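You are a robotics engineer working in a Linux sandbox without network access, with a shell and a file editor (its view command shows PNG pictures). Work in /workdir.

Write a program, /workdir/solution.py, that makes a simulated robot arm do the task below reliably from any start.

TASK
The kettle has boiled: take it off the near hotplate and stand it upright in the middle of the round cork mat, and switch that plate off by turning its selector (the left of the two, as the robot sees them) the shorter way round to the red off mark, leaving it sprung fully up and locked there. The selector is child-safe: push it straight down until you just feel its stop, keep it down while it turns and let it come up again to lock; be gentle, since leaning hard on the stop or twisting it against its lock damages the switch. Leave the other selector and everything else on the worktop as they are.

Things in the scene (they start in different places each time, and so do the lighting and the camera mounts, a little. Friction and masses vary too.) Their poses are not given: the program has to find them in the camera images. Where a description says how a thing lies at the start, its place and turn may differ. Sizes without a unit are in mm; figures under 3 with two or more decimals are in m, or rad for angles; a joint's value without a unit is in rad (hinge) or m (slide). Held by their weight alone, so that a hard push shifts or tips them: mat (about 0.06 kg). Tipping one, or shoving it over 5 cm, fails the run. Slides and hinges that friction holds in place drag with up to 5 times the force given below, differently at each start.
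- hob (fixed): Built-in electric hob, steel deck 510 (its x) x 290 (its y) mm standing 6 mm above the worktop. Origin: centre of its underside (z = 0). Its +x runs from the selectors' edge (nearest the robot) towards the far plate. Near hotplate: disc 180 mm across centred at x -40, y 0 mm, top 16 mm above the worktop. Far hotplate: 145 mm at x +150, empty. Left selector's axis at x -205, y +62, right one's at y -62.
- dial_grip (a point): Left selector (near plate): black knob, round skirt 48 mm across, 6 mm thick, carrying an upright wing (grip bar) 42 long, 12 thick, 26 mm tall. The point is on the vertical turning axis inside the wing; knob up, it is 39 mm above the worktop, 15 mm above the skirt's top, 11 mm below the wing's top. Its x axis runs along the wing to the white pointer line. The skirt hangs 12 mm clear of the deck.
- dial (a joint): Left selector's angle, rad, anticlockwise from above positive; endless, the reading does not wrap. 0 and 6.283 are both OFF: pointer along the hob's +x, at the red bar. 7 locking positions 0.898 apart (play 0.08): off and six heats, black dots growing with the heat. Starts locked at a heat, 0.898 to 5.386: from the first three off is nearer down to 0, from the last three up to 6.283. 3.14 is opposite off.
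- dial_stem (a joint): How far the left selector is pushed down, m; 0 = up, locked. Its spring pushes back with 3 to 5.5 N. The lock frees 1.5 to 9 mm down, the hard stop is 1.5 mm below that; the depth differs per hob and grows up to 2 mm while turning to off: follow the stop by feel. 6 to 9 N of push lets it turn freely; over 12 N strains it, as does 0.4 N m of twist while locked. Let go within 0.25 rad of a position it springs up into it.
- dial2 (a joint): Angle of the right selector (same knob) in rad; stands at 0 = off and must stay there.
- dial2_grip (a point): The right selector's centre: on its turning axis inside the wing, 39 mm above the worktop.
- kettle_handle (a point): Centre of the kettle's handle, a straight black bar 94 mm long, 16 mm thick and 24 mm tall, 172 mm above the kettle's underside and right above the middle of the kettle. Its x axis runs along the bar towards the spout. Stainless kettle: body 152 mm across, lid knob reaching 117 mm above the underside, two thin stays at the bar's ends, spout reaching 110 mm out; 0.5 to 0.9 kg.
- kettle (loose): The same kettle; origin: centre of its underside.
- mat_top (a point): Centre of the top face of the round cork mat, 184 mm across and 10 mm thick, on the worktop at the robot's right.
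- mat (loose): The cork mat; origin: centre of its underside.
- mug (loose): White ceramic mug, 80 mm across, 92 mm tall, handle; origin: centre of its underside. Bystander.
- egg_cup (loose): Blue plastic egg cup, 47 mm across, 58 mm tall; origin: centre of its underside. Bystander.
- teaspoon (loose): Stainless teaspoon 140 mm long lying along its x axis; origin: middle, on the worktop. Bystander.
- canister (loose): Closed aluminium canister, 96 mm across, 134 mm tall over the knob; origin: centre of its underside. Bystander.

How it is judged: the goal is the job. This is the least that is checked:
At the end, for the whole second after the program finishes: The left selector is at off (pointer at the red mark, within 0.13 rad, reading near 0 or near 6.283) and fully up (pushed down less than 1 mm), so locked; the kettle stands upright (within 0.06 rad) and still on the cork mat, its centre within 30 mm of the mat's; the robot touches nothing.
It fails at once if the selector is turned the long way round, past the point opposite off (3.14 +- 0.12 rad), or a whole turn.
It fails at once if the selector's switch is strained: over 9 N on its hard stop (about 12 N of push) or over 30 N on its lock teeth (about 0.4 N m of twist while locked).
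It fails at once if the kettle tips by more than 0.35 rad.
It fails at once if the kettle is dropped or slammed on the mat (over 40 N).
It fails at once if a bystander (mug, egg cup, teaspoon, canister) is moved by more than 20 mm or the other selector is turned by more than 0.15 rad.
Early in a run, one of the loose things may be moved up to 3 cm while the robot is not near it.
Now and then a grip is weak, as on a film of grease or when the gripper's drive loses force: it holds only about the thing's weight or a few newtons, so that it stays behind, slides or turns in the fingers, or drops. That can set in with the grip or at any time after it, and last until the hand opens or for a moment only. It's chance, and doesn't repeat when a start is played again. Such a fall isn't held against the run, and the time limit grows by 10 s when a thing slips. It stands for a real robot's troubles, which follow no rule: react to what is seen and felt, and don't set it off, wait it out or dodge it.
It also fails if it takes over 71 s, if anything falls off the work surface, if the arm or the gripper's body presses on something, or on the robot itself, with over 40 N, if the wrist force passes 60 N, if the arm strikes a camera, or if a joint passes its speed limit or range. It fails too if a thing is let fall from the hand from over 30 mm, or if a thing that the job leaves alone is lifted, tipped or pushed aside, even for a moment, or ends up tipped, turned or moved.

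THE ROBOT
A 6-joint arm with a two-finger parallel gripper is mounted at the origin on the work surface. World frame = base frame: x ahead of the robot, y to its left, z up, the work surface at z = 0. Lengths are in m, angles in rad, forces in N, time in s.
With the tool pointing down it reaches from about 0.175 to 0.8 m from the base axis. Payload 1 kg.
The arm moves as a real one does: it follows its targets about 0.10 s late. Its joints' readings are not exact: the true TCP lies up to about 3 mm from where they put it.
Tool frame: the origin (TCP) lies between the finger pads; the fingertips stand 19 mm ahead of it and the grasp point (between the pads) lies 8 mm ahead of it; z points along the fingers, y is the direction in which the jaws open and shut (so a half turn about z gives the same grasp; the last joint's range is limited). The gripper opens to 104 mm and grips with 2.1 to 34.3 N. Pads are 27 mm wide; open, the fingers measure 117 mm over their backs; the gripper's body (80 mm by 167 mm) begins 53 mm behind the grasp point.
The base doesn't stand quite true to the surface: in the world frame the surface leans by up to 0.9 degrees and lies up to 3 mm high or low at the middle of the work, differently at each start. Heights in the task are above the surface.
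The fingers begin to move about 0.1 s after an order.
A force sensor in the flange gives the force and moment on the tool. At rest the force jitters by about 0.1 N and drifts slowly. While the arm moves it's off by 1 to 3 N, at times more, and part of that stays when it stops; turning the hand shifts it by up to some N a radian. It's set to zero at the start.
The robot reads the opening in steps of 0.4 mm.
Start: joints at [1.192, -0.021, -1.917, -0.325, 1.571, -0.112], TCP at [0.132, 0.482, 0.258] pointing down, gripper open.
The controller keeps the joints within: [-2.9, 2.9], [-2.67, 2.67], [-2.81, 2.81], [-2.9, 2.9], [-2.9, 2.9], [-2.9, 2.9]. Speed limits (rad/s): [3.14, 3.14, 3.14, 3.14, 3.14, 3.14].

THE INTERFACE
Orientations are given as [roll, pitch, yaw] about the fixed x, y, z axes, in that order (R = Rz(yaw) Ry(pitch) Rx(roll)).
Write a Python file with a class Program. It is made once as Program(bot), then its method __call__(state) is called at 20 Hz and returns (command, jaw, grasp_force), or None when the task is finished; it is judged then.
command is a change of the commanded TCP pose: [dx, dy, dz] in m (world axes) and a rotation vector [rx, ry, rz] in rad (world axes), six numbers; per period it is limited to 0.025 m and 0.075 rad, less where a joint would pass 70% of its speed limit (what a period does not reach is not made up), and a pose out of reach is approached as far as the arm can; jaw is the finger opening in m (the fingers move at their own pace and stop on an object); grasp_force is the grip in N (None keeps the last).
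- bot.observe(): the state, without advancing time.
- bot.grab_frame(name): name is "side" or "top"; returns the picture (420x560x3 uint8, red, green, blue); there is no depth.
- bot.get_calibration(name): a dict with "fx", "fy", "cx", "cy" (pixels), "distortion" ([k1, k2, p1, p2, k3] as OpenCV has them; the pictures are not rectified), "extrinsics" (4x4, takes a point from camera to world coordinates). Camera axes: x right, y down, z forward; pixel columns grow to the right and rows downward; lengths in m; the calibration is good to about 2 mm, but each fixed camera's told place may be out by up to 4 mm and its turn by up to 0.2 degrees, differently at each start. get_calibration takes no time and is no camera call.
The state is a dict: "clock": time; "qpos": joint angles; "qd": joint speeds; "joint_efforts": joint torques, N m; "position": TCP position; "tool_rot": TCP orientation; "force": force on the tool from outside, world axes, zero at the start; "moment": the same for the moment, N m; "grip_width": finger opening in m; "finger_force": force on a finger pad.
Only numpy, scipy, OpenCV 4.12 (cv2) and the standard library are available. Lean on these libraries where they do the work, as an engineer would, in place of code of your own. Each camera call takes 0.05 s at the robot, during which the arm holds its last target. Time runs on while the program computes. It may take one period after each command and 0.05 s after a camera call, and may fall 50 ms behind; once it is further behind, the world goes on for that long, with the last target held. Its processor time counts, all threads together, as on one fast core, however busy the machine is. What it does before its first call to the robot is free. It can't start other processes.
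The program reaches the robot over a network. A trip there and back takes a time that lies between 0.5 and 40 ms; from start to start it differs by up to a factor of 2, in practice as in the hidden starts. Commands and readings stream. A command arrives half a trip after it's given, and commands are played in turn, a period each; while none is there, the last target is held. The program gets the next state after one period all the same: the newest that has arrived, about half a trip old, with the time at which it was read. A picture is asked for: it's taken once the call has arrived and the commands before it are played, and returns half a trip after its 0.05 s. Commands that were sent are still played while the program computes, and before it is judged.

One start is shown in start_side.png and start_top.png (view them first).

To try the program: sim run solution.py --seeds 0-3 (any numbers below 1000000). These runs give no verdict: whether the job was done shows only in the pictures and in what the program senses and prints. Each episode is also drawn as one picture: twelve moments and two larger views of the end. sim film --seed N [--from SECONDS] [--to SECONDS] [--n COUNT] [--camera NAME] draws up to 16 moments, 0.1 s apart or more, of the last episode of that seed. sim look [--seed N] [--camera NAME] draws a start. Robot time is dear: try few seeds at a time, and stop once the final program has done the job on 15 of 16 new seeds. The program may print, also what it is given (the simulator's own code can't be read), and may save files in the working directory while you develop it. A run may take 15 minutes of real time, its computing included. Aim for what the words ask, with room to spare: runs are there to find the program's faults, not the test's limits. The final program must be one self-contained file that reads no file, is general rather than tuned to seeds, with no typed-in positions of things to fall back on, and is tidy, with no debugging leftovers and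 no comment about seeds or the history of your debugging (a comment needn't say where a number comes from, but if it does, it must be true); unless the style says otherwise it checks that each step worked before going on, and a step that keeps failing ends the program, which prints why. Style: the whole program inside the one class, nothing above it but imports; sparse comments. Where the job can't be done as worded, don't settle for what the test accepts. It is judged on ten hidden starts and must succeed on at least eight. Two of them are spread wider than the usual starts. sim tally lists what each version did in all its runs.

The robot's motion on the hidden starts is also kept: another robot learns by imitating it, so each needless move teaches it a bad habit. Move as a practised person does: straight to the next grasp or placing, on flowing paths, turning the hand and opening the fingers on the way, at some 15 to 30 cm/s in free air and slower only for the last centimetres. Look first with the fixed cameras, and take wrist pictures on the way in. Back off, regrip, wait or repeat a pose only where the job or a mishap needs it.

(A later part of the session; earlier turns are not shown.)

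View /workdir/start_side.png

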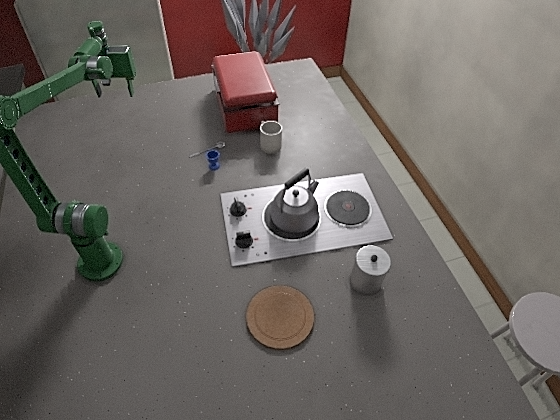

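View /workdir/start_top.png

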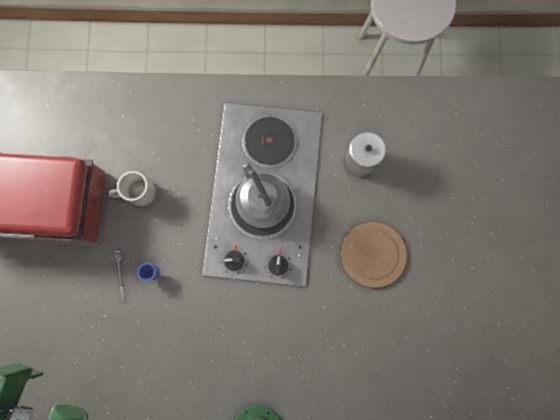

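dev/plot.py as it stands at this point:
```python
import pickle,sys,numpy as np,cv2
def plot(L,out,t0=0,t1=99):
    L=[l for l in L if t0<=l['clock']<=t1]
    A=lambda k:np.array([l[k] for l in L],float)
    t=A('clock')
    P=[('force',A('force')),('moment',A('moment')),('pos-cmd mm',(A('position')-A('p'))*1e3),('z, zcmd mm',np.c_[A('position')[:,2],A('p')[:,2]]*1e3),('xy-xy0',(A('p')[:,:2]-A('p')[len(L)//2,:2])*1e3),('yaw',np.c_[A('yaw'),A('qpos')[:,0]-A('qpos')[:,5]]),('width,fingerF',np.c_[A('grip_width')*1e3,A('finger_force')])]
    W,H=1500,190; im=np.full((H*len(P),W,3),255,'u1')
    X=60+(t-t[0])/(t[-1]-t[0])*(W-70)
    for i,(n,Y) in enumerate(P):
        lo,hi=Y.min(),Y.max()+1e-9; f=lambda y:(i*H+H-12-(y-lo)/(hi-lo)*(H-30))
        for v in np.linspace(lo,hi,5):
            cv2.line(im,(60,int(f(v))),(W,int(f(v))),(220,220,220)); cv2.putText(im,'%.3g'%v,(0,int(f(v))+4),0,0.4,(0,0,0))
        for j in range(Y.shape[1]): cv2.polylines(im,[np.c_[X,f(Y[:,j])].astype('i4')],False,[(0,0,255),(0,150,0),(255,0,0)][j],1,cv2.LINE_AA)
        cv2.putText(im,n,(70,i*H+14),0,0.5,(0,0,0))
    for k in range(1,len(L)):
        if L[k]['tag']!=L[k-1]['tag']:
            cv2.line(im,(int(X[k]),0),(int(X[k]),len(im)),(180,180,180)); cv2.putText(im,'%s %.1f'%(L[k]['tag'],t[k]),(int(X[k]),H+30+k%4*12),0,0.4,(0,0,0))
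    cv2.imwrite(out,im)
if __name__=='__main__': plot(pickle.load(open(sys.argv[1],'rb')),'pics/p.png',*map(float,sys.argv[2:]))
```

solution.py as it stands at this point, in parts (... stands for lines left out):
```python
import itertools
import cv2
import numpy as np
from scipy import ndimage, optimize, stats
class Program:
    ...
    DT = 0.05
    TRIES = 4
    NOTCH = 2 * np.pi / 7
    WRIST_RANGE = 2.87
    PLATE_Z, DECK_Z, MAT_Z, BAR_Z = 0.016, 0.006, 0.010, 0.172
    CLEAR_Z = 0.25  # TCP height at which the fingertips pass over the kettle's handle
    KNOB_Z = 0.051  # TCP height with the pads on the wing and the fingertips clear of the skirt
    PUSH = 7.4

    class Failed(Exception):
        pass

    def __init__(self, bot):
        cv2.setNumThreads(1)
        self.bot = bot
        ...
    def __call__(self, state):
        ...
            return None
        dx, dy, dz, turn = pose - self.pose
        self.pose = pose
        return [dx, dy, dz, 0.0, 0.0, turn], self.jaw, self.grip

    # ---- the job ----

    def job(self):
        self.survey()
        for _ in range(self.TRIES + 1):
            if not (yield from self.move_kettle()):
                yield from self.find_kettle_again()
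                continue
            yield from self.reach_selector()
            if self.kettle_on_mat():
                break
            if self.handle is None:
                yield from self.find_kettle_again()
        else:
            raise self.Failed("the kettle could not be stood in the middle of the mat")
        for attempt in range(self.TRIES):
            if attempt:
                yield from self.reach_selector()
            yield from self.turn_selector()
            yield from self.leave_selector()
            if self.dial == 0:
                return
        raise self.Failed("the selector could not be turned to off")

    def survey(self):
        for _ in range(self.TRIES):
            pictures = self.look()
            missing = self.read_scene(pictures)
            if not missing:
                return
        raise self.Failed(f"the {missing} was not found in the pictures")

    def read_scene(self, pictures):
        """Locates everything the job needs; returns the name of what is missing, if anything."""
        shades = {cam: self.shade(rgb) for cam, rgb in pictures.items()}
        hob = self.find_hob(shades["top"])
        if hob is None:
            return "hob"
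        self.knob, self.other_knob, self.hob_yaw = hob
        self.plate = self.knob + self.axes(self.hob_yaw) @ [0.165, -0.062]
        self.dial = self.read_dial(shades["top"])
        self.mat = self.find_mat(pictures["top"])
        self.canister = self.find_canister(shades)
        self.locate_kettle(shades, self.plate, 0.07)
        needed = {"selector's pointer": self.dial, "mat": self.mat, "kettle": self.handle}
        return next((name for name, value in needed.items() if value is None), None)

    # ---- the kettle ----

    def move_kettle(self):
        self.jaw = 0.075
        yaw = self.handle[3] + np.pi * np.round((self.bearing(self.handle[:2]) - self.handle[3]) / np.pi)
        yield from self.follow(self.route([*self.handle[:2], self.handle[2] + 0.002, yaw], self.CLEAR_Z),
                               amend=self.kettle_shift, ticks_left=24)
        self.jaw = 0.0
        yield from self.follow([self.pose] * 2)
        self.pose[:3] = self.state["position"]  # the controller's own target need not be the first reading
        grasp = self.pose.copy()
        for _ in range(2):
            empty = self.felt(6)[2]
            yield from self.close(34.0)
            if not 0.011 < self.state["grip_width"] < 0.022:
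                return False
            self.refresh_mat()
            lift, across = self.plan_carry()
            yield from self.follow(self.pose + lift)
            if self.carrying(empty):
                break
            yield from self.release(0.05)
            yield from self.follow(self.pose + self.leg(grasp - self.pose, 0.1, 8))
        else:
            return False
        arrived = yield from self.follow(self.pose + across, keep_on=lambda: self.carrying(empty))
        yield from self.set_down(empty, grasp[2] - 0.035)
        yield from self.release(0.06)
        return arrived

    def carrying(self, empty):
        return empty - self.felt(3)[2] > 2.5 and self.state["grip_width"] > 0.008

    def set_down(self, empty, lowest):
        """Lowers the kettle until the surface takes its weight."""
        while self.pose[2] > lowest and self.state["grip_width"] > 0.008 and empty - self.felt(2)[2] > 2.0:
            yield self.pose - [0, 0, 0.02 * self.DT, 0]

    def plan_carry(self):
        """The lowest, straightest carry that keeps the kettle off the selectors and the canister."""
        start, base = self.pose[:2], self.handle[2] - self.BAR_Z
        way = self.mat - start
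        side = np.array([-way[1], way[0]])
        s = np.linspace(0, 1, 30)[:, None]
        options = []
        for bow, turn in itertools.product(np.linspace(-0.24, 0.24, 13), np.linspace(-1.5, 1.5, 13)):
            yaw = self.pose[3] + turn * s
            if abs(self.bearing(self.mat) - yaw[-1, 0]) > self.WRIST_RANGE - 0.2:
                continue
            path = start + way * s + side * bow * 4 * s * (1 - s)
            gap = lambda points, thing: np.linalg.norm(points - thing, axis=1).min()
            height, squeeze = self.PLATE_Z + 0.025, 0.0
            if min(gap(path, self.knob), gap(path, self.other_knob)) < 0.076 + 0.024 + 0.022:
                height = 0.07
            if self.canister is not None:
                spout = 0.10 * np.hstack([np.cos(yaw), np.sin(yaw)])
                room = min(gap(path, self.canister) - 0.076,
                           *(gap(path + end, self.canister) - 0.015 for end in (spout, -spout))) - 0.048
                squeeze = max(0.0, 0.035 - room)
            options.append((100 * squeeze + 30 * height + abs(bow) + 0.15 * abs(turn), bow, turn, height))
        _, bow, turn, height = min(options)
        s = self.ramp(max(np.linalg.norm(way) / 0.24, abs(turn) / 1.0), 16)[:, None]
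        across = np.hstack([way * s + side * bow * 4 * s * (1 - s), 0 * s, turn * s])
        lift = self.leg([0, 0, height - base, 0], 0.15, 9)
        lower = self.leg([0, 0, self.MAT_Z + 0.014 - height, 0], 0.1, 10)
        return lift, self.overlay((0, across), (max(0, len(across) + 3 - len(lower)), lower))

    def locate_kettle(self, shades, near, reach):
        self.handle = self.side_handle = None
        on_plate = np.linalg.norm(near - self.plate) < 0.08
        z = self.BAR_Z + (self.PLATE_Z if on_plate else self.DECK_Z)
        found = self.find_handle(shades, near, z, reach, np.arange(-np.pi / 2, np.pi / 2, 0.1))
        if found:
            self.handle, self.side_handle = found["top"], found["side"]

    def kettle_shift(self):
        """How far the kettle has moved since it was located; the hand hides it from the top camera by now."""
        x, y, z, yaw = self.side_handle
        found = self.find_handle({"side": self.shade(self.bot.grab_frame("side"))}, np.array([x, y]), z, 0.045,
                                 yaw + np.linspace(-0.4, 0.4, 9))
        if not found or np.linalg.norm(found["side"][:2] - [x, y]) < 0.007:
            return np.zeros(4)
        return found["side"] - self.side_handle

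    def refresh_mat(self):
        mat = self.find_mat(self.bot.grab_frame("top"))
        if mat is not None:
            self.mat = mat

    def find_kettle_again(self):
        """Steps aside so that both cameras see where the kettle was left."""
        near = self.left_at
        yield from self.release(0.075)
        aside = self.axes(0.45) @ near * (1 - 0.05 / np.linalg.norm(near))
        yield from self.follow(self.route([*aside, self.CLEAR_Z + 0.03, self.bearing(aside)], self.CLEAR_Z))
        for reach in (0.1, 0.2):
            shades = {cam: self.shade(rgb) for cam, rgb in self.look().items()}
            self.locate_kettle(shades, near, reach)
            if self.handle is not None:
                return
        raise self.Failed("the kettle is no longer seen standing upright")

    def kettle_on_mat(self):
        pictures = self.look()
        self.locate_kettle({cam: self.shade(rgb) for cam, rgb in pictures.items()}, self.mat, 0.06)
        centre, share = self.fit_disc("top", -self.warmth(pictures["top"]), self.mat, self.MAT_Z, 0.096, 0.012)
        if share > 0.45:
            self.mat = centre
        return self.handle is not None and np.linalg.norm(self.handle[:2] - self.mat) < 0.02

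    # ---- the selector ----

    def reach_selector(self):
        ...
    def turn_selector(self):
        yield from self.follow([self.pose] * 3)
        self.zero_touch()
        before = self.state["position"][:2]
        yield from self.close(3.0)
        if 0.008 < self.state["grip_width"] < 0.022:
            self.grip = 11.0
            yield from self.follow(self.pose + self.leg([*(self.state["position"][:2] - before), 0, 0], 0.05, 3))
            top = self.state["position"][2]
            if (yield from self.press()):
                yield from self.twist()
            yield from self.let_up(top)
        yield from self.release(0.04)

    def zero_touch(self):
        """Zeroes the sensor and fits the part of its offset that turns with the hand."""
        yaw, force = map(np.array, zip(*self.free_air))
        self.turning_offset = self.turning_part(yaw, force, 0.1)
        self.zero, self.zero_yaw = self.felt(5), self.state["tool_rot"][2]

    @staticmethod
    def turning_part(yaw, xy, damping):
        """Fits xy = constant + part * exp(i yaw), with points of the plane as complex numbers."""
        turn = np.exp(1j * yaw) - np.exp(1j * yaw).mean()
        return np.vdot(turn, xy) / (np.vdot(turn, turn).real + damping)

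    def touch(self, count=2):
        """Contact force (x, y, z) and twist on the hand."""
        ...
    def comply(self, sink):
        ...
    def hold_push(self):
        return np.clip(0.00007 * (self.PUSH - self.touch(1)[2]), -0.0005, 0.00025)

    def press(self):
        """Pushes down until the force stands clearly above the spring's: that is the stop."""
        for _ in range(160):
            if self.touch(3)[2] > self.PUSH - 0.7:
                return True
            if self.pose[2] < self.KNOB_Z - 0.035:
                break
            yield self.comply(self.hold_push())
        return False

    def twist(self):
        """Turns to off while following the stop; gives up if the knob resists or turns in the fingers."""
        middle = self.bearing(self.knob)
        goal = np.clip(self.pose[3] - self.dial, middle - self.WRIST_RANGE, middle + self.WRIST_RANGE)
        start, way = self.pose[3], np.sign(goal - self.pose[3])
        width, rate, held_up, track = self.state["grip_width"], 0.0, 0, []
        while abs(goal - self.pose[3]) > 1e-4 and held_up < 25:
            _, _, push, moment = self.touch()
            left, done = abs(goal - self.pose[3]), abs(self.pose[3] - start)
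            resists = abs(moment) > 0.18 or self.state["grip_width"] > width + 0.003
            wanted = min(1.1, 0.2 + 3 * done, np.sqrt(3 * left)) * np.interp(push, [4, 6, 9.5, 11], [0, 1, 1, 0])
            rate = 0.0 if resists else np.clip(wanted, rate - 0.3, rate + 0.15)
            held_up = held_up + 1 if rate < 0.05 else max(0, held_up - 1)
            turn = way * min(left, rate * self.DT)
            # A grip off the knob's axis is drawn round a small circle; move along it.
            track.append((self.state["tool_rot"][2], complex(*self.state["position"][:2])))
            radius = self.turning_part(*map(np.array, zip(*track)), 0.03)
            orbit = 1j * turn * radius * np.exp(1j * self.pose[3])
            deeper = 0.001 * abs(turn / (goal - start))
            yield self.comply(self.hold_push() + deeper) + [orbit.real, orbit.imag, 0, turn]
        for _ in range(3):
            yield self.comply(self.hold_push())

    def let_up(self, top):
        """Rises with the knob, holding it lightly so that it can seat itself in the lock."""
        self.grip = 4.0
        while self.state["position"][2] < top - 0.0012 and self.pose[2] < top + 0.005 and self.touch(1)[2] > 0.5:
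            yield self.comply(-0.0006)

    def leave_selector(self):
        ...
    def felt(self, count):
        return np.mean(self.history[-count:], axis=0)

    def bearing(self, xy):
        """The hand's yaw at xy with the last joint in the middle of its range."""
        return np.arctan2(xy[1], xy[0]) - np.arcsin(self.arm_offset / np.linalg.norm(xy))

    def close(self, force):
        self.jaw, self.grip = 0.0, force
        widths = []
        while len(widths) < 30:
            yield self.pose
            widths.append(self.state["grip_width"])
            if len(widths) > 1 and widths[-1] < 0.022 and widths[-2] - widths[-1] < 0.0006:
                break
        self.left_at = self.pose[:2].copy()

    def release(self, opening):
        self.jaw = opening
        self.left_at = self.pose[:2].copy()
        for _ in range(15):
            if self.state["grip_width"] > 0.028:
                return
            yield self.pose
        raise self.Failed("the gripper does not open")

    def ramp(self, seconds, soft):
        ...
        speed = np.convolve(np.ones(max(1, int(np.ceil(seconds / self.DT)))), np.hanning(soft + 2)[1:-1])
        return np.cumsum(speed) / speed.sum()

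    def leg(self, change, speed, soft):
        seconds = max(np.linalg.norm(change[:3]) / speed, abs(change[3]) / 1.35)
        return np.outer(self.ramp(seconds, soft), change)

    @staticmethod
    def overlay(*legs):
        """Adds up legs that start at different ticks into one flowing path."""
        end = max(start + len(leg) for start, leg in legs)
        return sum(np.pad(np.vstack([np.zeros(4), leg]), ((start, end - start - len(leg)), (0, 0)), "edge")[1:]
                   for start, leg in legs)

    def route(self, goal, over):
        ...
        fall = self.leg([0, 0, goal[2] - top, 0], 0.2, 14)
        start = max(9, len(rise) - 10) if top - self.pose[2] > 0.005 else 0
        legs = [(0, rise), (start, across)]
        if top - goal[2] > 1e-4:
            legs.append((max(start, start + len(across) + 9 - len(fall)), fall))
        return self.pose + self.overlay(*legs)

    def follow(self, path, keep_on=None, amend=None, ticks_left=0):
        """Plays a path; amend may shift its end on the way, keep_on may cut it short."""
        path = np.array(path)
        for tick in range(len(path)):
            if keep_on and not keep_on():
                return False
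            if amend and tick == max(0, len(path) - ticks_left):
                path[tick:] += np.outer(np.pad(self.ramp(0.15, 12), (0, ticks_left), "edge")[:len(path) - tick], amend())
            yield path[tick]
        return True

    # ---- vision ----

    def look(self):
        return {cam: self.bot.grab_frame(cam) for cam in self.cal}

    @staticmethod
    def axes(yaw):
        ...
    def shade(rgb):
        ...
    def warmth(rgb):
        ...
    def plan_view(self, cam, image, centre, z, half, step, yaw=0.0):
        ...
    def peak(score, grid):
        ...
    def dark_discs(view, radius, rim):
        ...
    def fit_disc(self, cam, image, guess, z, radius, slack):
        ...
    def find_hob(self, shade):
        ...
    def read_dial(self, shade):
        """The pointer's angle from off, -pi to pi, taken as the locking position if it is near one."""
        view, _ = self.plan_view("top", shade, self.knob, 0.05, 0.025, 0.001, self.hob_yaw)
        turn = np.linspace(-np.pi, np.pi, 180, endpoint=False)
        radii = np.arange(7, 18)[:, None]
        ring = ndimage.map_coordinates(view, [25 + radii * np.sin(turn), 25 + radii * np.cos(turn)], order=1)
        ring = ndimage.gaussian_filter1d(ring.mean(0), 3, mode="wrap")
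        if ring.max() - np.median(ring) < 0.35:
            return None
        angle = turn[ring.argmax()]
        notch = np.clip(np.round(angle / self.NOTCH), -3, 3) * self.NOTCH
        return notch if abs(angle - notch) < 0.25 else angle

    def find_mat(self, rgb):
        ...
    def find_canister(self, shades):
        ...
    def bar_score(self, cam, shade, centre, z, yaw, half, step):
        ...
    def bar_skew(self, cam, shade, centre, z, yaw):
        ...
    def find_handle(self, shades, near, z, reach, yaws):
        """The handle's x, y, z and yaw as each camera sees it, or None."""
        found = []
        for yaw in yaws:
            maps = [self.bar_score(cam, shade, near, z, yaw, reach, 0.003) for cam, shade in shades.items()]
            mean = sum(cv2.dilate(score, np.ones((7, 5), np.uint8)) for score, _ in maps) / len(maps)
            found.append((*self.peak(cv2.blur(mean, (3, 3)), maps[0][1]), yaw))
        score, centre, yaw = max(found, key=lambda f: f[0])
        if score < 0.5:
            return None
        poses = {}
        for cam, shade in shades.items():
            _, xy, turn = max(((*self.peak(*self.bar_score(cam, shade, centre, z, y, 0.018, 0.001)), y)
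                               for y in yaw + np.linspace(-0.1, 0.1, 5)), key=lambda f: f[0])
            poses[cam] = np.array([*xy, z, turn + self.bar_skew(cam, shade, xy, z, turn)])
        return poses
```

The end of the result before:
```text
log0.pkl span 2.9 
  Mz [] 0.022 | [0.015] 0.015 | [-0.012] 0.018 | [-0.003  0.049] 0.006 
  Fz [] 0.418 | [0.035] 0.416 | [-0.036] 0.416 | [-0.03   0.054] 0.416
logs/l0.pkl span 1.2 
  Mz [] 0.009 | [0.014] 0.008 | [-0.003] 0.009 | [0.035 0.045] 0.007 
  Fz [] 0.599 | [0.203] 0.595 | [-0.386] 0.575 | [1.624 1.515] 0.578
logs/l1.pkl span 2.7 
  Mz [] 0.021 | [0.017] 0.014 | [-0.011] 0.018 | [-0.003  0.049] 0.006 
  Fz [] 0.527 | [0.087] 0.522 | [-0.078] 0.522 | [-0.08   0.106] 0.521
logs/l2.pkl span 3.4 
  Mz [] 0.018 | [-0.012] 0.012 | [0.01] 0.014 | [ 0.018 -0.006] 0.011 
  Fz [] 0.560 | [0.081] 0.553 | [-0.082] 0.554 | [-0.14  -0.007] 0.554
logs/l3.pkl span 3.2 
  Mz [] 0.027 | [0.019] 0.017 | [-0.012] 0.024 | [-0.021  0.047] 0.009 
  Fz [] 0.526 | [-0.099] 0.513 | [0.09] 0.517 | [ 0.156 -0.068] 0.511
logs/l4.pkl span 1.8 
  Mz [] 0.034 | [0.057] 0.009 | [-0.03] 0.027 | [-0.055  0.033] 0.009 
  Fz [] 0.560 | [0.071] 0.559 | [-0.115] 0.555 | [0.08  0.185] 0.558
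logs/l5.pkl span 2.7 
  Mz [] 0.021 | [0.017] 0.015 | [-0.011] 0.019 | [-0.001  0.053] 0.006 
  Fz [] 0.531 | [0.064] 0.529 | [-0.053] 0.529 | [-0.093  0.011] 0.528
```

```bash
cd /workdir; python3 - <<'E'
s=open('solution.py').read()
def rep(a,b):
    global s
    assert s.count(a)==1,(a,s.count(a))
    s=s.replace(a,b)
def block(a,b,new):
    global s
    i=s.index(a); j=s.index(b); s=s[:i]+new+s[j:]
block("    def job(self):","    def survey(self):",'''    def job(self):
        self.survey()
        for _ in range(self.TRIES):
            if (yield from self.move_kettle()):
                yield from self.reach_selector()
                if self.kettle_on_mat():
                    break
            else:
                self.handle = None
            if self.handle is None:
                yield from self.find_kettle_again()
        else:
            raise self.Failed("the kettle could not be stood in the middle of the mat")
        for attempt in range(self.TRIES):
            if attempt:
                yield from self.reach_selector()
            yield from self.turn_selector()
            yield from self.leave_selector()
            if self.dial == 0:
                return
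        raise self.Failed("the selector could not be turned to off")

''')
block("    def move_kettle(self):","    def plan_carry(self):",'''    def move_kettle(self):
        """True if the kettle was let go over the middle of the mat."""
        self.jaw = 0.075
        x, y, z, yaw = self.handle
        yaw += np.pi * np.round((self.bearing([x, y]) - yaw) / np.pi)
        yield from self.follow(self.route([x, y, z + 0.002, yaw], self.CLEAR_Z), amend=self.kettle_shift)
        grasp = self.pose.copy()
        empty = self.felt(6)[2]
        load = lambda count: empty - self.felt(count)[2] if self.state["grip_width"] > 0.008 else 0.0
        for _ in range(2):
            if not (yield from self.close(5.0)):
                break
            self.grip = 15.0
            yield self.pose
            self.grip = self.KETTLE_GRIP
            yield self.pose
            self.refresh_worktop(self.look())
            lift, across = self.plan_carry()
            yield from self.follow(self.pose + lift)
            held = load(2) > 3.5 and self.state["finger_force"] > 0.6 * self.KETTLE_GRIP
            if held:
                yield from self.follow(self.pose + across, keep_on=lambda: load(3) > 2.5)
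            while load(2) > 2.0 and self.pose[2] > grasp[2] - 0.035:
                yield self.pose - [0, 0, 0.02 * self.DT, 0]
            yield from self.release(0.06)
            if held:
                break
            yield from self.follow(self.pose + self.leg(grasp - self.pose, 0.1, 8))
        self.left_at = self.pose[:2].copy()
        return held and np.linalg.norm(self.left_at - self.mat) < 0.015

''')
rep("""        for _ in range(2):
            if not (yield from self.close(5.0)):
""","""        for _ in range(2):
            held = yield from self.close(5.0)
            if not held:
""")
block("    def locate_kettle(self","    def kettle_on_mat(self):",'''    def locate_kettle(self, shades, near, reach):
        level = lambda xy: self.BAR_Z + (self.PLATE_Z if np.linalg.norm(xy - self.plate) < 0.09 else self.DECK_Z)
        yaws = np.arange(-np.pi / 2, np.pi / 2, 0.1)
        found = (self.find_handle(shades, near, level(near), reach, yaws)
                 or self.find_handle({"top": shades["top"]}, near, level(near), reach, yaws))
        self.handle, self.side_handle = found.get("top"), found.get("side")
        if found:
            self.handle[2] = level(self.handle[:2])

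    def kettle_shift(self):
        """How far the kettle has moved since it was located; the hand is by now in the top camera's way."""
        if self.side_handle is not None:
            xy, (z, yaw) = self.side_handle[:2], self.side_handle[2:]
            shades = {"side": self.shade(self.bot.grab_frame("side"))}
            found = self.find_handle(shades, xy, z, 0.045, yaw + np.linspace(-0.4, 0.4, 9))
            if found and np.linalg.norm(found["side"][:2] - xy) > 0.007:
                return found["side"] - self.side_handle
        return np.zeros(4)

    def refresh_worktop(self, pictures):
        mat, canister = self.find_mat(pictures["top"]), self.find_canister(self.shades(pictures))
        if mat is not None:
            self.mat = mat
        if canister is not None and (self.canister is None or np.linalg.norm(canister - self.canister) < 0.05):
            self.canister = canister

    def find_kettle_again(self):
        """Steps aside so that both cameras see where the kettle was left."""
        yield from self.release(0.075)
        aside = 0.9 * self.axes(0.45) @ self.left_at
        yield from self.follow(self.route([*aside, self.CLEAR_Z + 0.02, self.bearing(aside)], self.CLEAR_Z))
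        for reach in (0.1, 0.2):
            pictures = self.look()
            self.locate_kettle(self.shades(pictures), self.left_at, reach)
            if self.handle is not None:
                self.refresh_worktop(pictures)
                return
        raise self.Failed("the kettle is no longer seen standing upright")

''')
rep("self.locate_kettle({cam: self.shade(rgb) for cam, rgb in pictures.items()}, self.mat, 0.06)","self.locate_kettle(self.shades(pictures), self.mat, 0.06)")
rep("shades = {cam: self.shade(rgb) for cam, rgb in pictures.items()}","shades = self.shades(pictures)")
rep("""    @staticmethod
    def warmth(rgb):""","""    def shades(self, pictures):
        return {cam: self.shade(rgb) for cam, rgb in pictures.items()}

    @staticmethod
    def warmth(rgb):""")
rep("""        if score < 0.5:
            return None
""","""        if score < 0.45:
            return {}
""")
rep("as each camera sees it, or None.","as each camera sees it; empty if it is not there.")
rep("""        before = self.state["position"][:2]
        yield from self.close(3.0)
        if 0.008 < self.state["grip_width"] < 0.022:
            self.grip = 11.0
            yield from self.follow(self.pose + self.leg([*(self.state["position"][:2] - before), 0, 0], 0.05, 3))
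""","""        if (yield from self.close(3.0)):
            self.grip = self.KNOB_GRIP
            drawn = self.state["position"][:2] - self.pose[:2]
            yield from self.follow(self.pose + self.leg([*drawn, 0, 0], 0.05, 3))
""")
rep("yield from self.follow([self.pose] * 3)","yield from self.follow([self.pose] * 4)")
rep("    PUSH = 7.4\n","    KETTLE_GRIP = 34.0\n    KNOB_GRIP = 8.5  # light, so that the fingers give way before the lock is strained\n    PUSH = 7.2\n")
rep("self.PUSH - 0.7","self.PUSH - 0.8")
rep("""width, rate, held_up, track = self.state["grip_width"], 0.0, 0, []""","""width, rate, usual, held_up, track = self.state["grip_width"], 0.0, 0.0, 0, []""")
rep("held_up < 25","held_up < 50")
rep("""            resists = abs(moment) > 0.18 or""","""            usual += np.clip(moment - usual, -0.08 * rate * self.DT, 0.08 * rate * self.DT)  # sensor drift
            resists = abs(moment - usual) > 0.14 or""")
rep("[4, 6, 9.5, 11]","[4.2, 6, 9.5, 11]")
rep("top - 0.0012","top - 0.0025")
block("    def close(self, force):","    def release(self",'''    def close(self, force):
        """True if the fingers come to rest on something as thick as the handle or the wing."""
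        self.jaw, self.grip = 0.0, force
        yield from self.follow([self.pose] * 2)
        self.pose[:3] = self.state["position"]  # at rest and still free, the arm shows its true target
        for _ in range(25):
            before = self.state["grip_width"]
            yield self.pose
            if before < 0.024 and before - self.state["grip_width"] < 0.0006:
                break
        return 0.008 < self.state["grip_width"] < 0.024

''')
rep("""        self.jaw = opening
        self.left_at = self.pose[:2].copy()
""","""        self.jaw = opening
""")
block("    def follow(self","    # ---- vision",'''    def follow(self, path, keep_on=None, amend=None):
        """Plays a path; keep_on may cut it short, and amend may shift its end shortly before it."""
        path = np.array(path)
        last_look = max(0, len(path) - 24)
        for tick in range(len(path)):
            if keep_on and not keep_on():
                return
            if amend and tick == last_look:
                path[tick:] += self.overlay((0, np.outer(self.ramp(0.15, 12), amend())), (0, 0 * path[tick:]))
            yield path[tick]

''')
rep("abs(angle - notch) < 0.25","abs(angle - notch) < 0.2")
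open('solution.py','w').write(s)

s=open('dev/mk.sh').read()
rep("""    def refresh_mat(s):
        m=s.mat.copy(); super().refresh_mat()
""","""    def find_handle(s,sh,*a):
        r=super().find_handle(sh,*a)
        if not r: s.notes.append('NOHANDLE%s'%list(sh))
        return r
    def reach_selector(s):
        s.notes.append('reach@%.1f'%s.state['clock']); yield from super().reach_selector()
    def close(s,f):
        r=yield from super().close(f); s.notes.append('close=%s'%r); return r
    def refresh_worktop(s,p):
        m=s.mat.copy(); c=s.canister; super().refresh_worktop(p)
        if c is None or np.linalg.norm(c-s.canister)>0.006: s.notes.append('can %s->%s'%(c,s.canister))
""")
rep("""        r=super().__call__(st)
""","""        r=super().__call__(st)
        F=getattr(s,'fault',None)
        if F and r is not None:
            s.cnt=getattr(s,'cnt',0)+(F[0] in names and s.jaw==0)
            if s.cnt>=F[1]:
                if s.jaw>0 or s.cnt>=F[1]+F[2]: s.fault=None
                else: r=(r[0],r[1],F[3])
""")
open('dev/mk.sh','w').write(s)
E
dev/mk.sh "s.fault=('move_kettle',1,999,2.1)"; sim run dev/inst.py --seeds 30
dev/mk.sh "s.fault=('move_kettle',42,999,2.1)"; sim run dev/inst.py --seeds 31
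dev/mk.sh "s.fault=('twist',14,999,2.1)"; sim run dev/inst.py --seeds 21
```

```text
seed 30: ran (24.72 s, 0.06 s of it while the program computed)
  peaks (forces smoothed over 0.04 s; joint_speed as a share of its limit): {'wrist_N': 7.53, 'joint_speed': 0.35}
  printed:
    Done: kettle on the mat, plate switched off.
    log 6 maxpush 8.3 twistpush 5.6..8.3 maxM 0.09 maxlat 3.4 q6 2.72 resid [-0.5  1.4 -0.9 -0.1] [ 0.1  0.1  0.1 -0.1] dial=3.0 close=True matmoved=[0.017 0.012] close=True reach@11.3 onmat=True off=[ -1. -10.] dm=[0. 1.] close=True dial=0.0
seed 30 drawn, picture: /workdir/pics/film_32_30.png
1 run
seed 31: ran (29.17 s, 0.05 s of it while the program computed)
  peaks (forces smoothed over 0.04 s; joint_speed as a share of its limit): {'wrist_N': 10.0, 'joint_speed': 0.61}
  printed:
    Done: kettle on the mat, plate switched off.
    log 7 maxpush 9.2 twistpush 5.7..9.2 maxM 0.06 maxlat 4.3 q6 2.67 resid [-0.9 -0.8 -1.4  0. ] [-0.2 -0.4 -0.4  0. ] dial=-3.0 close=True matmoved=[-0.016  0.007] AGAIN@5.6 close=True close=True reach@17.0 onmat=True off=[-2.  0.] dm=[ 0. -0.] close=True dial=0.0
seed 31 drawn, picture: /workdir/pics/film_33_31.png
1 run
seed 21: ran (24.92 s, 0.06 s of it while the program computed)
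  peaks (forces smoothed over 0.04 s; joint_speed as a share of its limit): {'wrist_N': 11.44, 'joint_speed': 0.35}
  printed:
    Done: kettle on the mat, plate switched off.
    log 8 maxpush 9.9 twistpush 0.4..9.9 maxM 0.07 maxlat 6.4 q6 2.44 resid [0.3 1.3 0.3 0. ] [-0.4  0.2 -0.1  0. ] dial=3.0 close=True matmoved=[ 0.016 -0.026] reach@8.8 onmat=True off=[2. 1.] dm=[-1.  1.] close=True dial=0.0
seed 21 drawn, picture: /workdir/pics/film_34_21.png
1 run
```

```bash
cd /workdir; python3 dev/plot.py logs/l7.pkl 3 18; cp pics/p.png pics/p7.png; python3 dev/plot.py logs/l8.pkl 11.5 24; python3 -c "
import pickle,numpy as np
np.set_printoptions(precision=2,suppress=True)
L=pickle.load(open('logs/l7.pkl','rb'))
for l in L:
  if abs(l['qd']).max()>1.2: print(l['clock'],l['tag'],l['qd'],l['qpos'])"
```

View /workdir/pics/p7.png

View /workdir/pics/p.png

View /workdir/pics/film_33_31.png

```text
17.9667 reach_selector [ 0.32 -0.19 -0.08  0.09  0.06  1.27] [-0.68 -0.2  -2.1  -0.33  1.57 -0.11]
18.0167 reach_selector [ 0.37 -0.19 -0.13  0.07 -0.03  1.45] [-0.66 -0.21 -2.1  -0.33  1.57 -0.05]
18.0667 reach_selector [ 0.42 -0.19 -0.15  0.05 -0.    1.6 ] [-0.64 -0.22 -2.11 -0.33  1.57  0.03]
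18.1167 reach_selector [ 0.45 -0.19 -0.15  0.05  0.    1.71] [-0.62 -0.23 -2.12 -0.32  1.57  0.11]
18.1667 reach_selector [ 0.48 -0.18 -0.14  0.05  0.    1.77] [-0.6  -0.23 -2.12 -0.32  1.57  0.2 ]
18.2167 reach_selector [ 0.49 -0.17 -0.13  0.04  0.    1.81] [-0.57 -0.24 -2.13 -0.32  1.57  0.29]
18.2667 reach_selector [ 0.51 -0.15 -0.12  0.04  0.01  1.84] [-0.55 -0.25 -2.14 -0.32  1.57  0.38]
18.3167 reach_selector [ 0.52 -0.14 -0.1   0.04 -0.    1.86] [-0.52 -0.26 -2.14 -0.31  1.57  0.47]
18.3667 reach_selector [ 0.54 -0.12 -0.09  0.03  0.    1.88] [-0.5  -0.27 -2.15 -0.31  1.57  0.57]
18.4167 reach_selector [ 0.55 -0.1  -0.07  0.03 -0.    1.9 ] [-0.47 -0.27 -2.15 -0.31  1.57  0.66]
18.4667 reach_selector [ 0.52 -0.08 -0.06  0.03  0.13  1.8 ] [-0.44 -0.28 -2.15 -0.31  1.57  0.76]
18.5167 reach_selector [ 0.53 -0.06 -0.04  0.02 -0.02  1.84] [-0.42 -0.28 -2.16 -0.31  1.57  0.85]
18.5667 reach_selector [ 0.54 -0.04 -0.03  0.01 -0.03  1.86] [-0.39 -0.28 -2.16 -0.31  1.57  0.94]
18.6167 reach_selector [ 0.54 -0.02 -0.02 -0.    0.02  1.88] [-0.36 -0.28 -2.16 -0.31  1.57  1.03]
18.6667 reach_selector [ 0.54  0.   -0.01 -0.   -0.    1.89] [-0.34 -0.28 -2.16 -0.31  1.57  1.13]
18.7167 reach_selector [ 0.54  0.01 -0.02 -0.05  0.    1.91] [-0.31 -0.28 -2.16 -0.31  1.57  1.22]
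18.7667 reach_selector [ 0.54  0.05 -0.02 -0.1   0.    1.91] [-0.28 -0.28 -2.16 -0.31  1.57  1.32]
18.8167 reach_selector [ 0.54  0.1  -0.05 -0.16  0.    1.91] [-0.25 -0.28 -2.16 -0.32  1.57  1.42]
18.8667 reach_selector [ 0.54  0.15 -0.08 -0.24  0.    1.87] [-0.23 -0.27 -2.17 -0.33  1.57  1.51]
18.9167 reach_selector [ 0.54  0.2  -0.12 -0.32  0.    1.87] [-0.2  -0.26 -2.17 -0.34  1.57  1.6 ]
18.9667 reach_selector [ 0.54  0.26 -0.15 -0.41 -0.    1.88] [-0.17 -0.25 -2.18 -0.36  1.57  1.7 ]
19.0167 reach_selector [ 0.54  0.32 -0.18 -0.49 -0.    1.88] [-0.15 -0.24 -2.19 -0.38  1.57  1.79]
19.0667 reach_selector [ 0.53  0.38 -0.19 -0.57  0.    1.88] [-0.12 -0.22 -2.2  -0.41  1.57  1.89]
19.1167 reach_selector [ 0.53  0.44 -0.19 -0.62 -0.    1.88] [-0.09 -0.2  -2.21 -0.44  1.57  1.98]
19.1667 reach_selector [ 0.52  0.49 -0.19 -0.67 -0.    1.83] [-0.07 -0.18 -2.22 -0.47  1.57  2.07]
19.2167 reach_selector [ 0.5   0.53 -0.17 -0.69  0.01  1.81] [-0.04 -0.15 -2.22 -0.51  1.57  2.16]
19.2667 reach_selector [ 0.48  0.56 -0.15 -0.71  0.04  1.72] [-0.02 -0.12 -2.23 -0.54  1.57  2.25]
19.3167 reach_selector [ 0.44  0.58 -0.13 -0.71 -0.03  1.59] [ 0.01 -0.1  -2.24 -0.58  1.57  2.34]
19.3667 reach_selector [ 0.39  0.59 -0.12 -0.71 -0.    1.42] [ 0.03 -0.07 -2.25 -0.61  1.57  2.41]
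19.4167 reach_selector [ 0.33  0.59 -0.12 -0.71 -0.    1.22] [ 0.05 -0.04 -2.25 -0.65  1.57  2.48]
```

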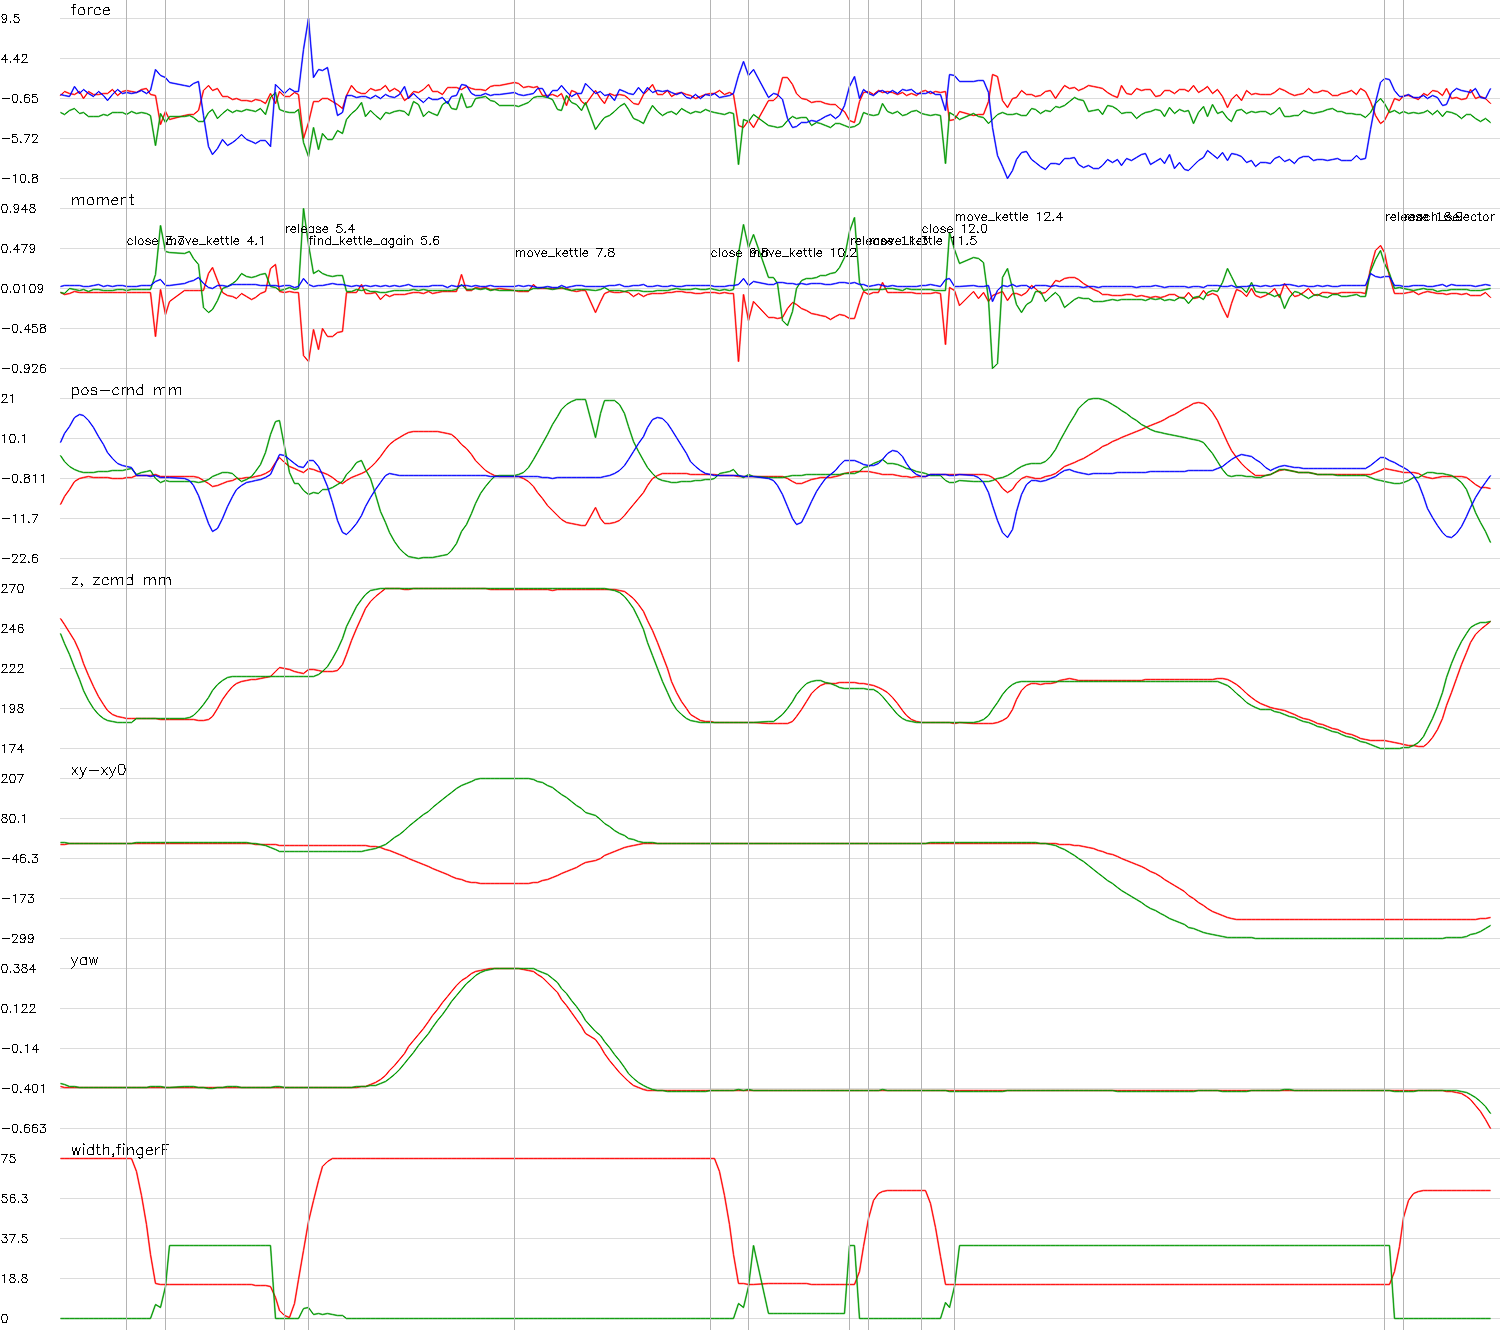

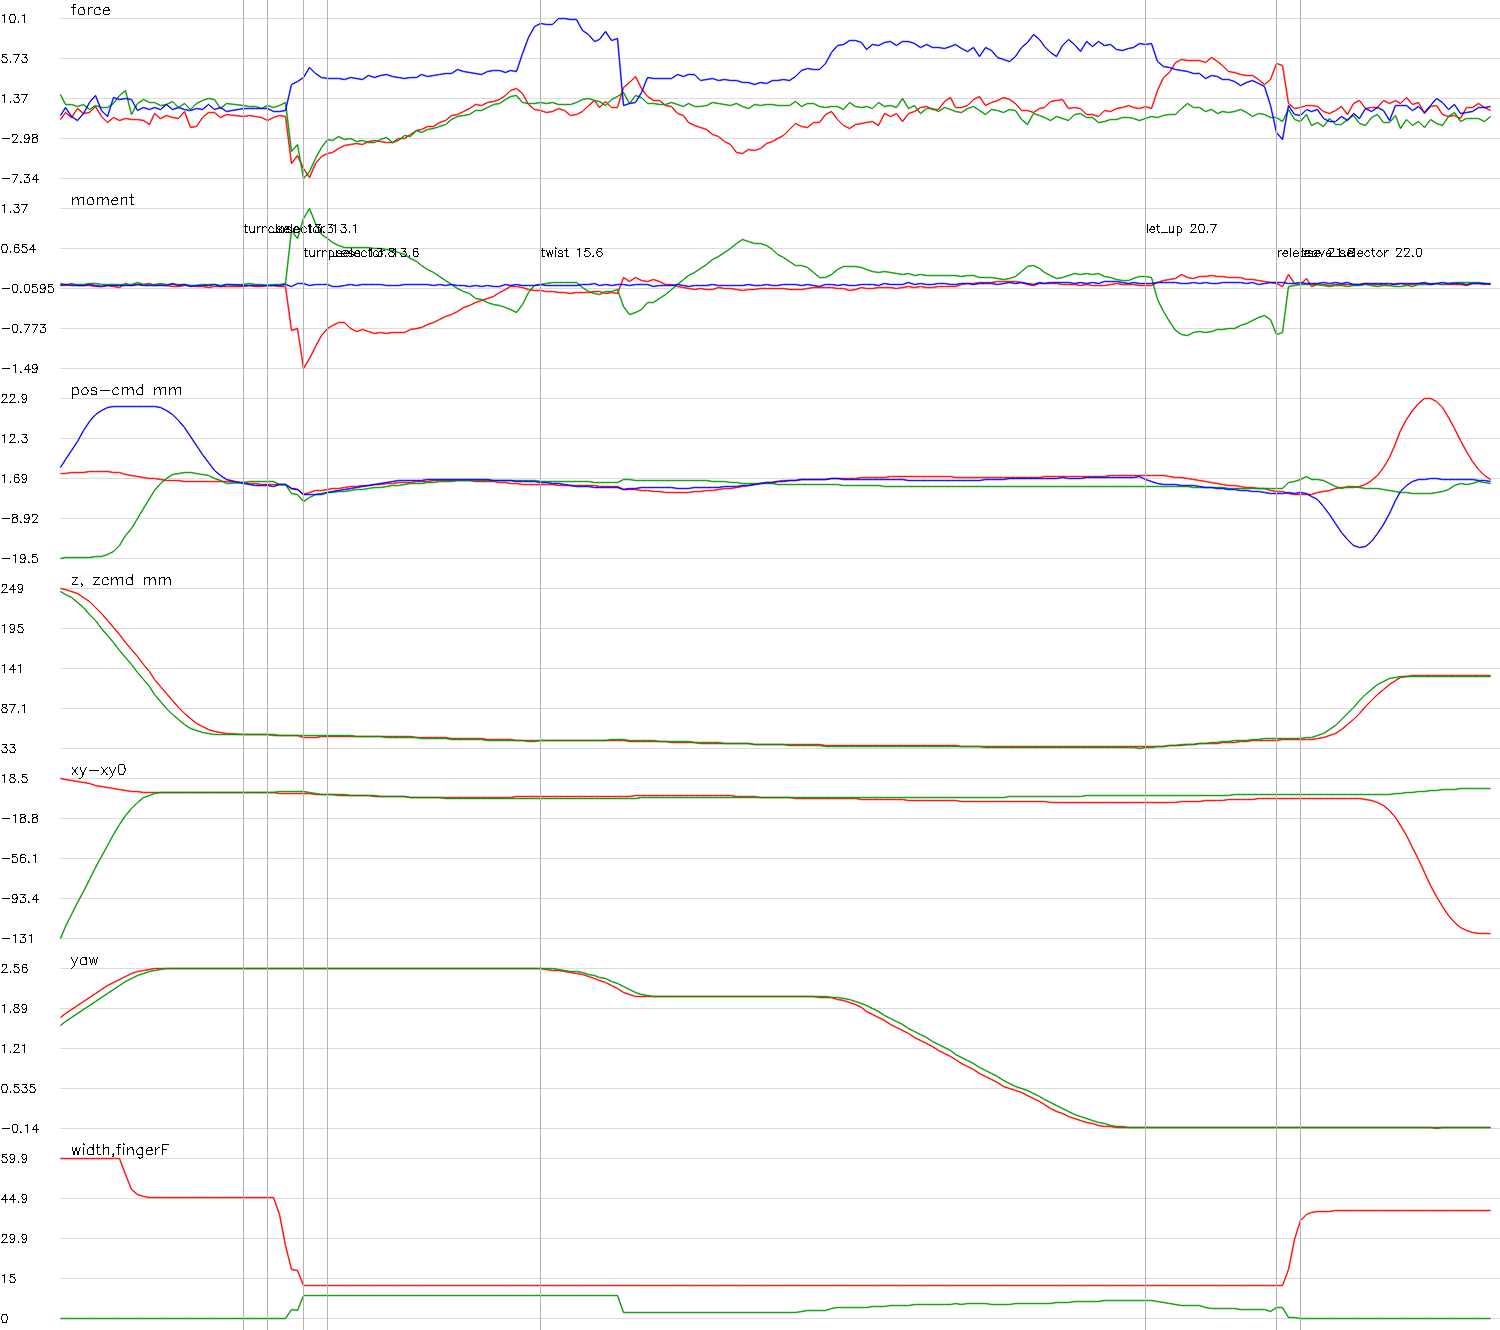

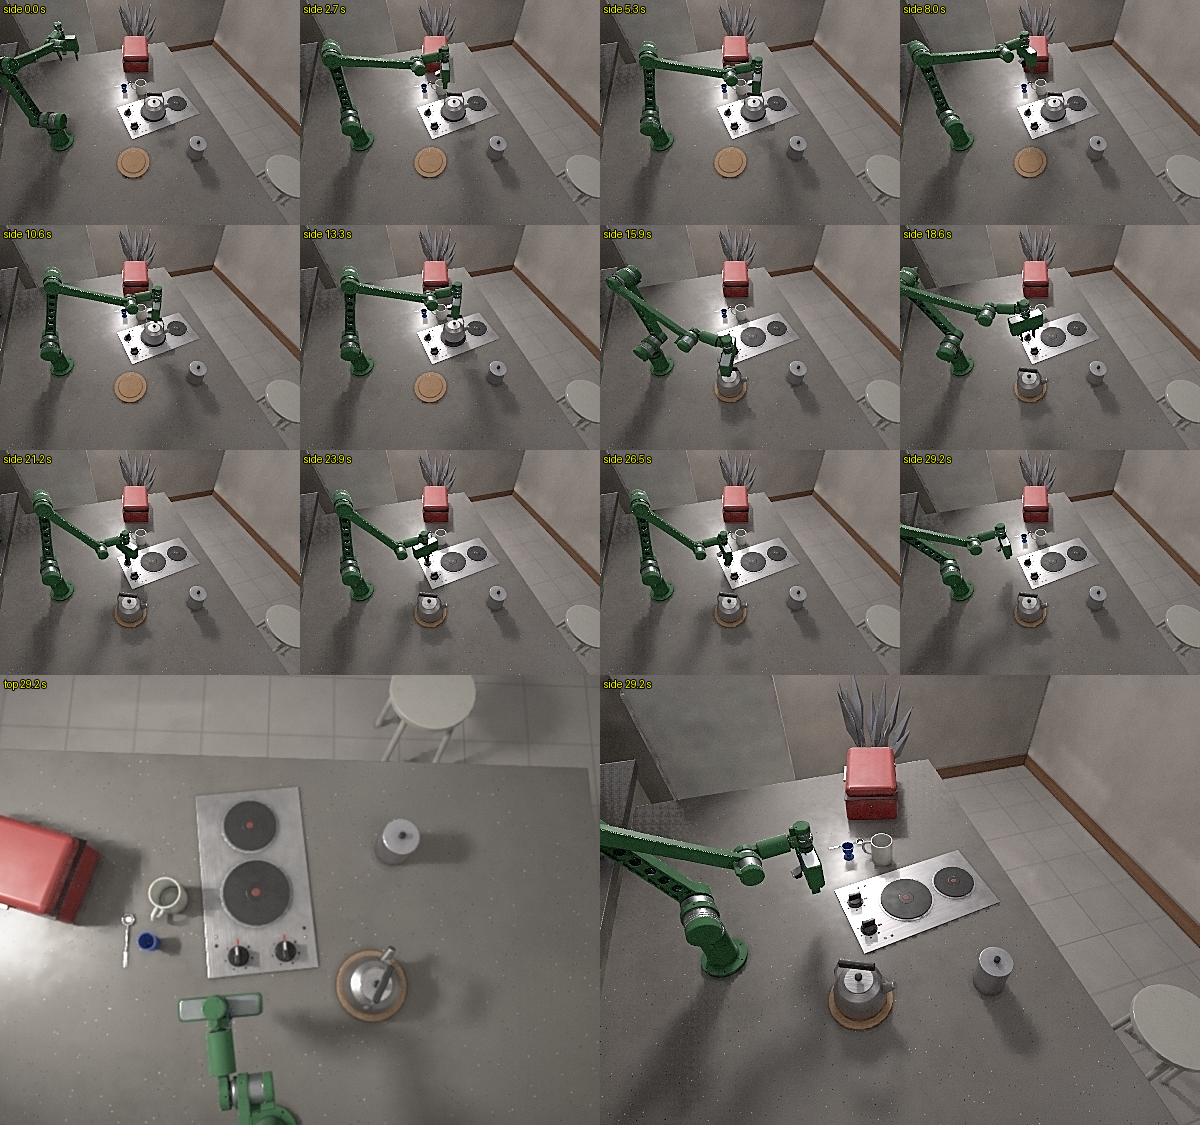

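```bash
cd /workdir; python3 - <<'E'
s=open('solution.py').read()
def rep(a,b):
    global s
    assert s.count(a)==1,(a,s.count(a))
    s=s.replace(a,b)
rep("z + 0.002, yaw]","z + 0.003, yaw]")
rep("self.PLATE_Z + 0.025, 0.0","self.PLATE_Z + 0.036, 0.0")
rep("30 * height","40 * height")
rep("/ 1.35)","/ 1.15)")
rep("""        return np.clip(0.00007 * (self.PUSH - self.touch(1)[2]), -0.0005, 0.00025)""",
"""        rising = self.history[-1][2] - self.history[-2][2]
        return np.clip(0.00007 * (self.PUSH - self.touch(1)[2]), -0.0005, 0.00022) - 0.00008 * np.clip(rising, -1.5, 4)""")
open('solution.py','w').write(s)
E
dev/mk.sh "s.fault=('move_kettle',46,999,2.1)"; sim run dev/inst.py --seeds 21,0
dev/mk.sh "s.fault=('move_kettle',56,999,2.1)"; sim run dev/inst.py --seeds 32
```

```text
seed 21: ran (29.17 s)
  peaks (forces smoothed over 0.04 s; joint_speed as a share of its limit): {'wrist_N': 11.9, 'joint_speed': 0.35}
  printed:
    Done: kettle on the mat, plate switched off.
    log 9 maxpush 9.2 twistpush 5.4..9.2 maxM 0.06 maxlat 7.3 q6 2.44 resid [-0.9 -0.  -1.1  0. ] [-0.8 -0.3 -0.6  0. ] dial=3.0 close=True matmoved=[ 0.016 -0.026] AGAIN@6.4 close=True reach@14.8 onmat=True off=[4. 2.] dm=[-0.  0.] close=True dial=0.0
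seed 0: ran (28.09 s, 0.12 s of it while the program computed)
  peaks (forces smoothed over 0.04 s; joint_speed as a share of its limit): {'wrist_N': 9.69, 'joint_speed': 0.36}
  printed:
    Done: kettle on the mat, plate switched off.
    log 10 maxpush 9.7 twistpush 4.7..9.7 maxM 0.05 maxlat 4.1 q6 2.51 resid [-1.1  0.4 -1.5 -0. ] [-0.6  0.3 -0.  -0. ] dial=3.0 close=True matmoved=[ 0.003 -0.017] AGAIN@6.7 close=True reach@15.1 onmat=True off=[ 1. -5.] dm=[-0.  0.] close=True dial=0.0
seed 0 drawn, picture: /workdir/pics/film_36_0.png
seed 21 drawn, picture: /workdir/pics/film_36_21.png
2 run
seed 32: ran (27.91 s, 0.15 s of it while the program computed)
  peaks (forces smoothed over 0.04 s; joint_speed as a share of its limit): {'wrist_N': 10.56, 'joint_speed': 0.47}
  printed:
    Done: kettle on the mat, plate switched off.
    log 11 maxpush 8.1 twistpush 6.1..8.1 maxM 0.07 maxlat 6.3 q6 2.84 resid [-1.1 -0.7 -0.6  0.1] [-0.2 -0.1 -0.3  0.1] dial=-3.0 close=True matmoved=[0.025 0.008] AGAIN@7.0 close=True reach@14.9 onmat=True off=[ 2. -0.] dm=[0. 1.] close=True dial=0.0
seed 32 drawn, picture: /workdir/pics/film_37_32.png
1 run
```

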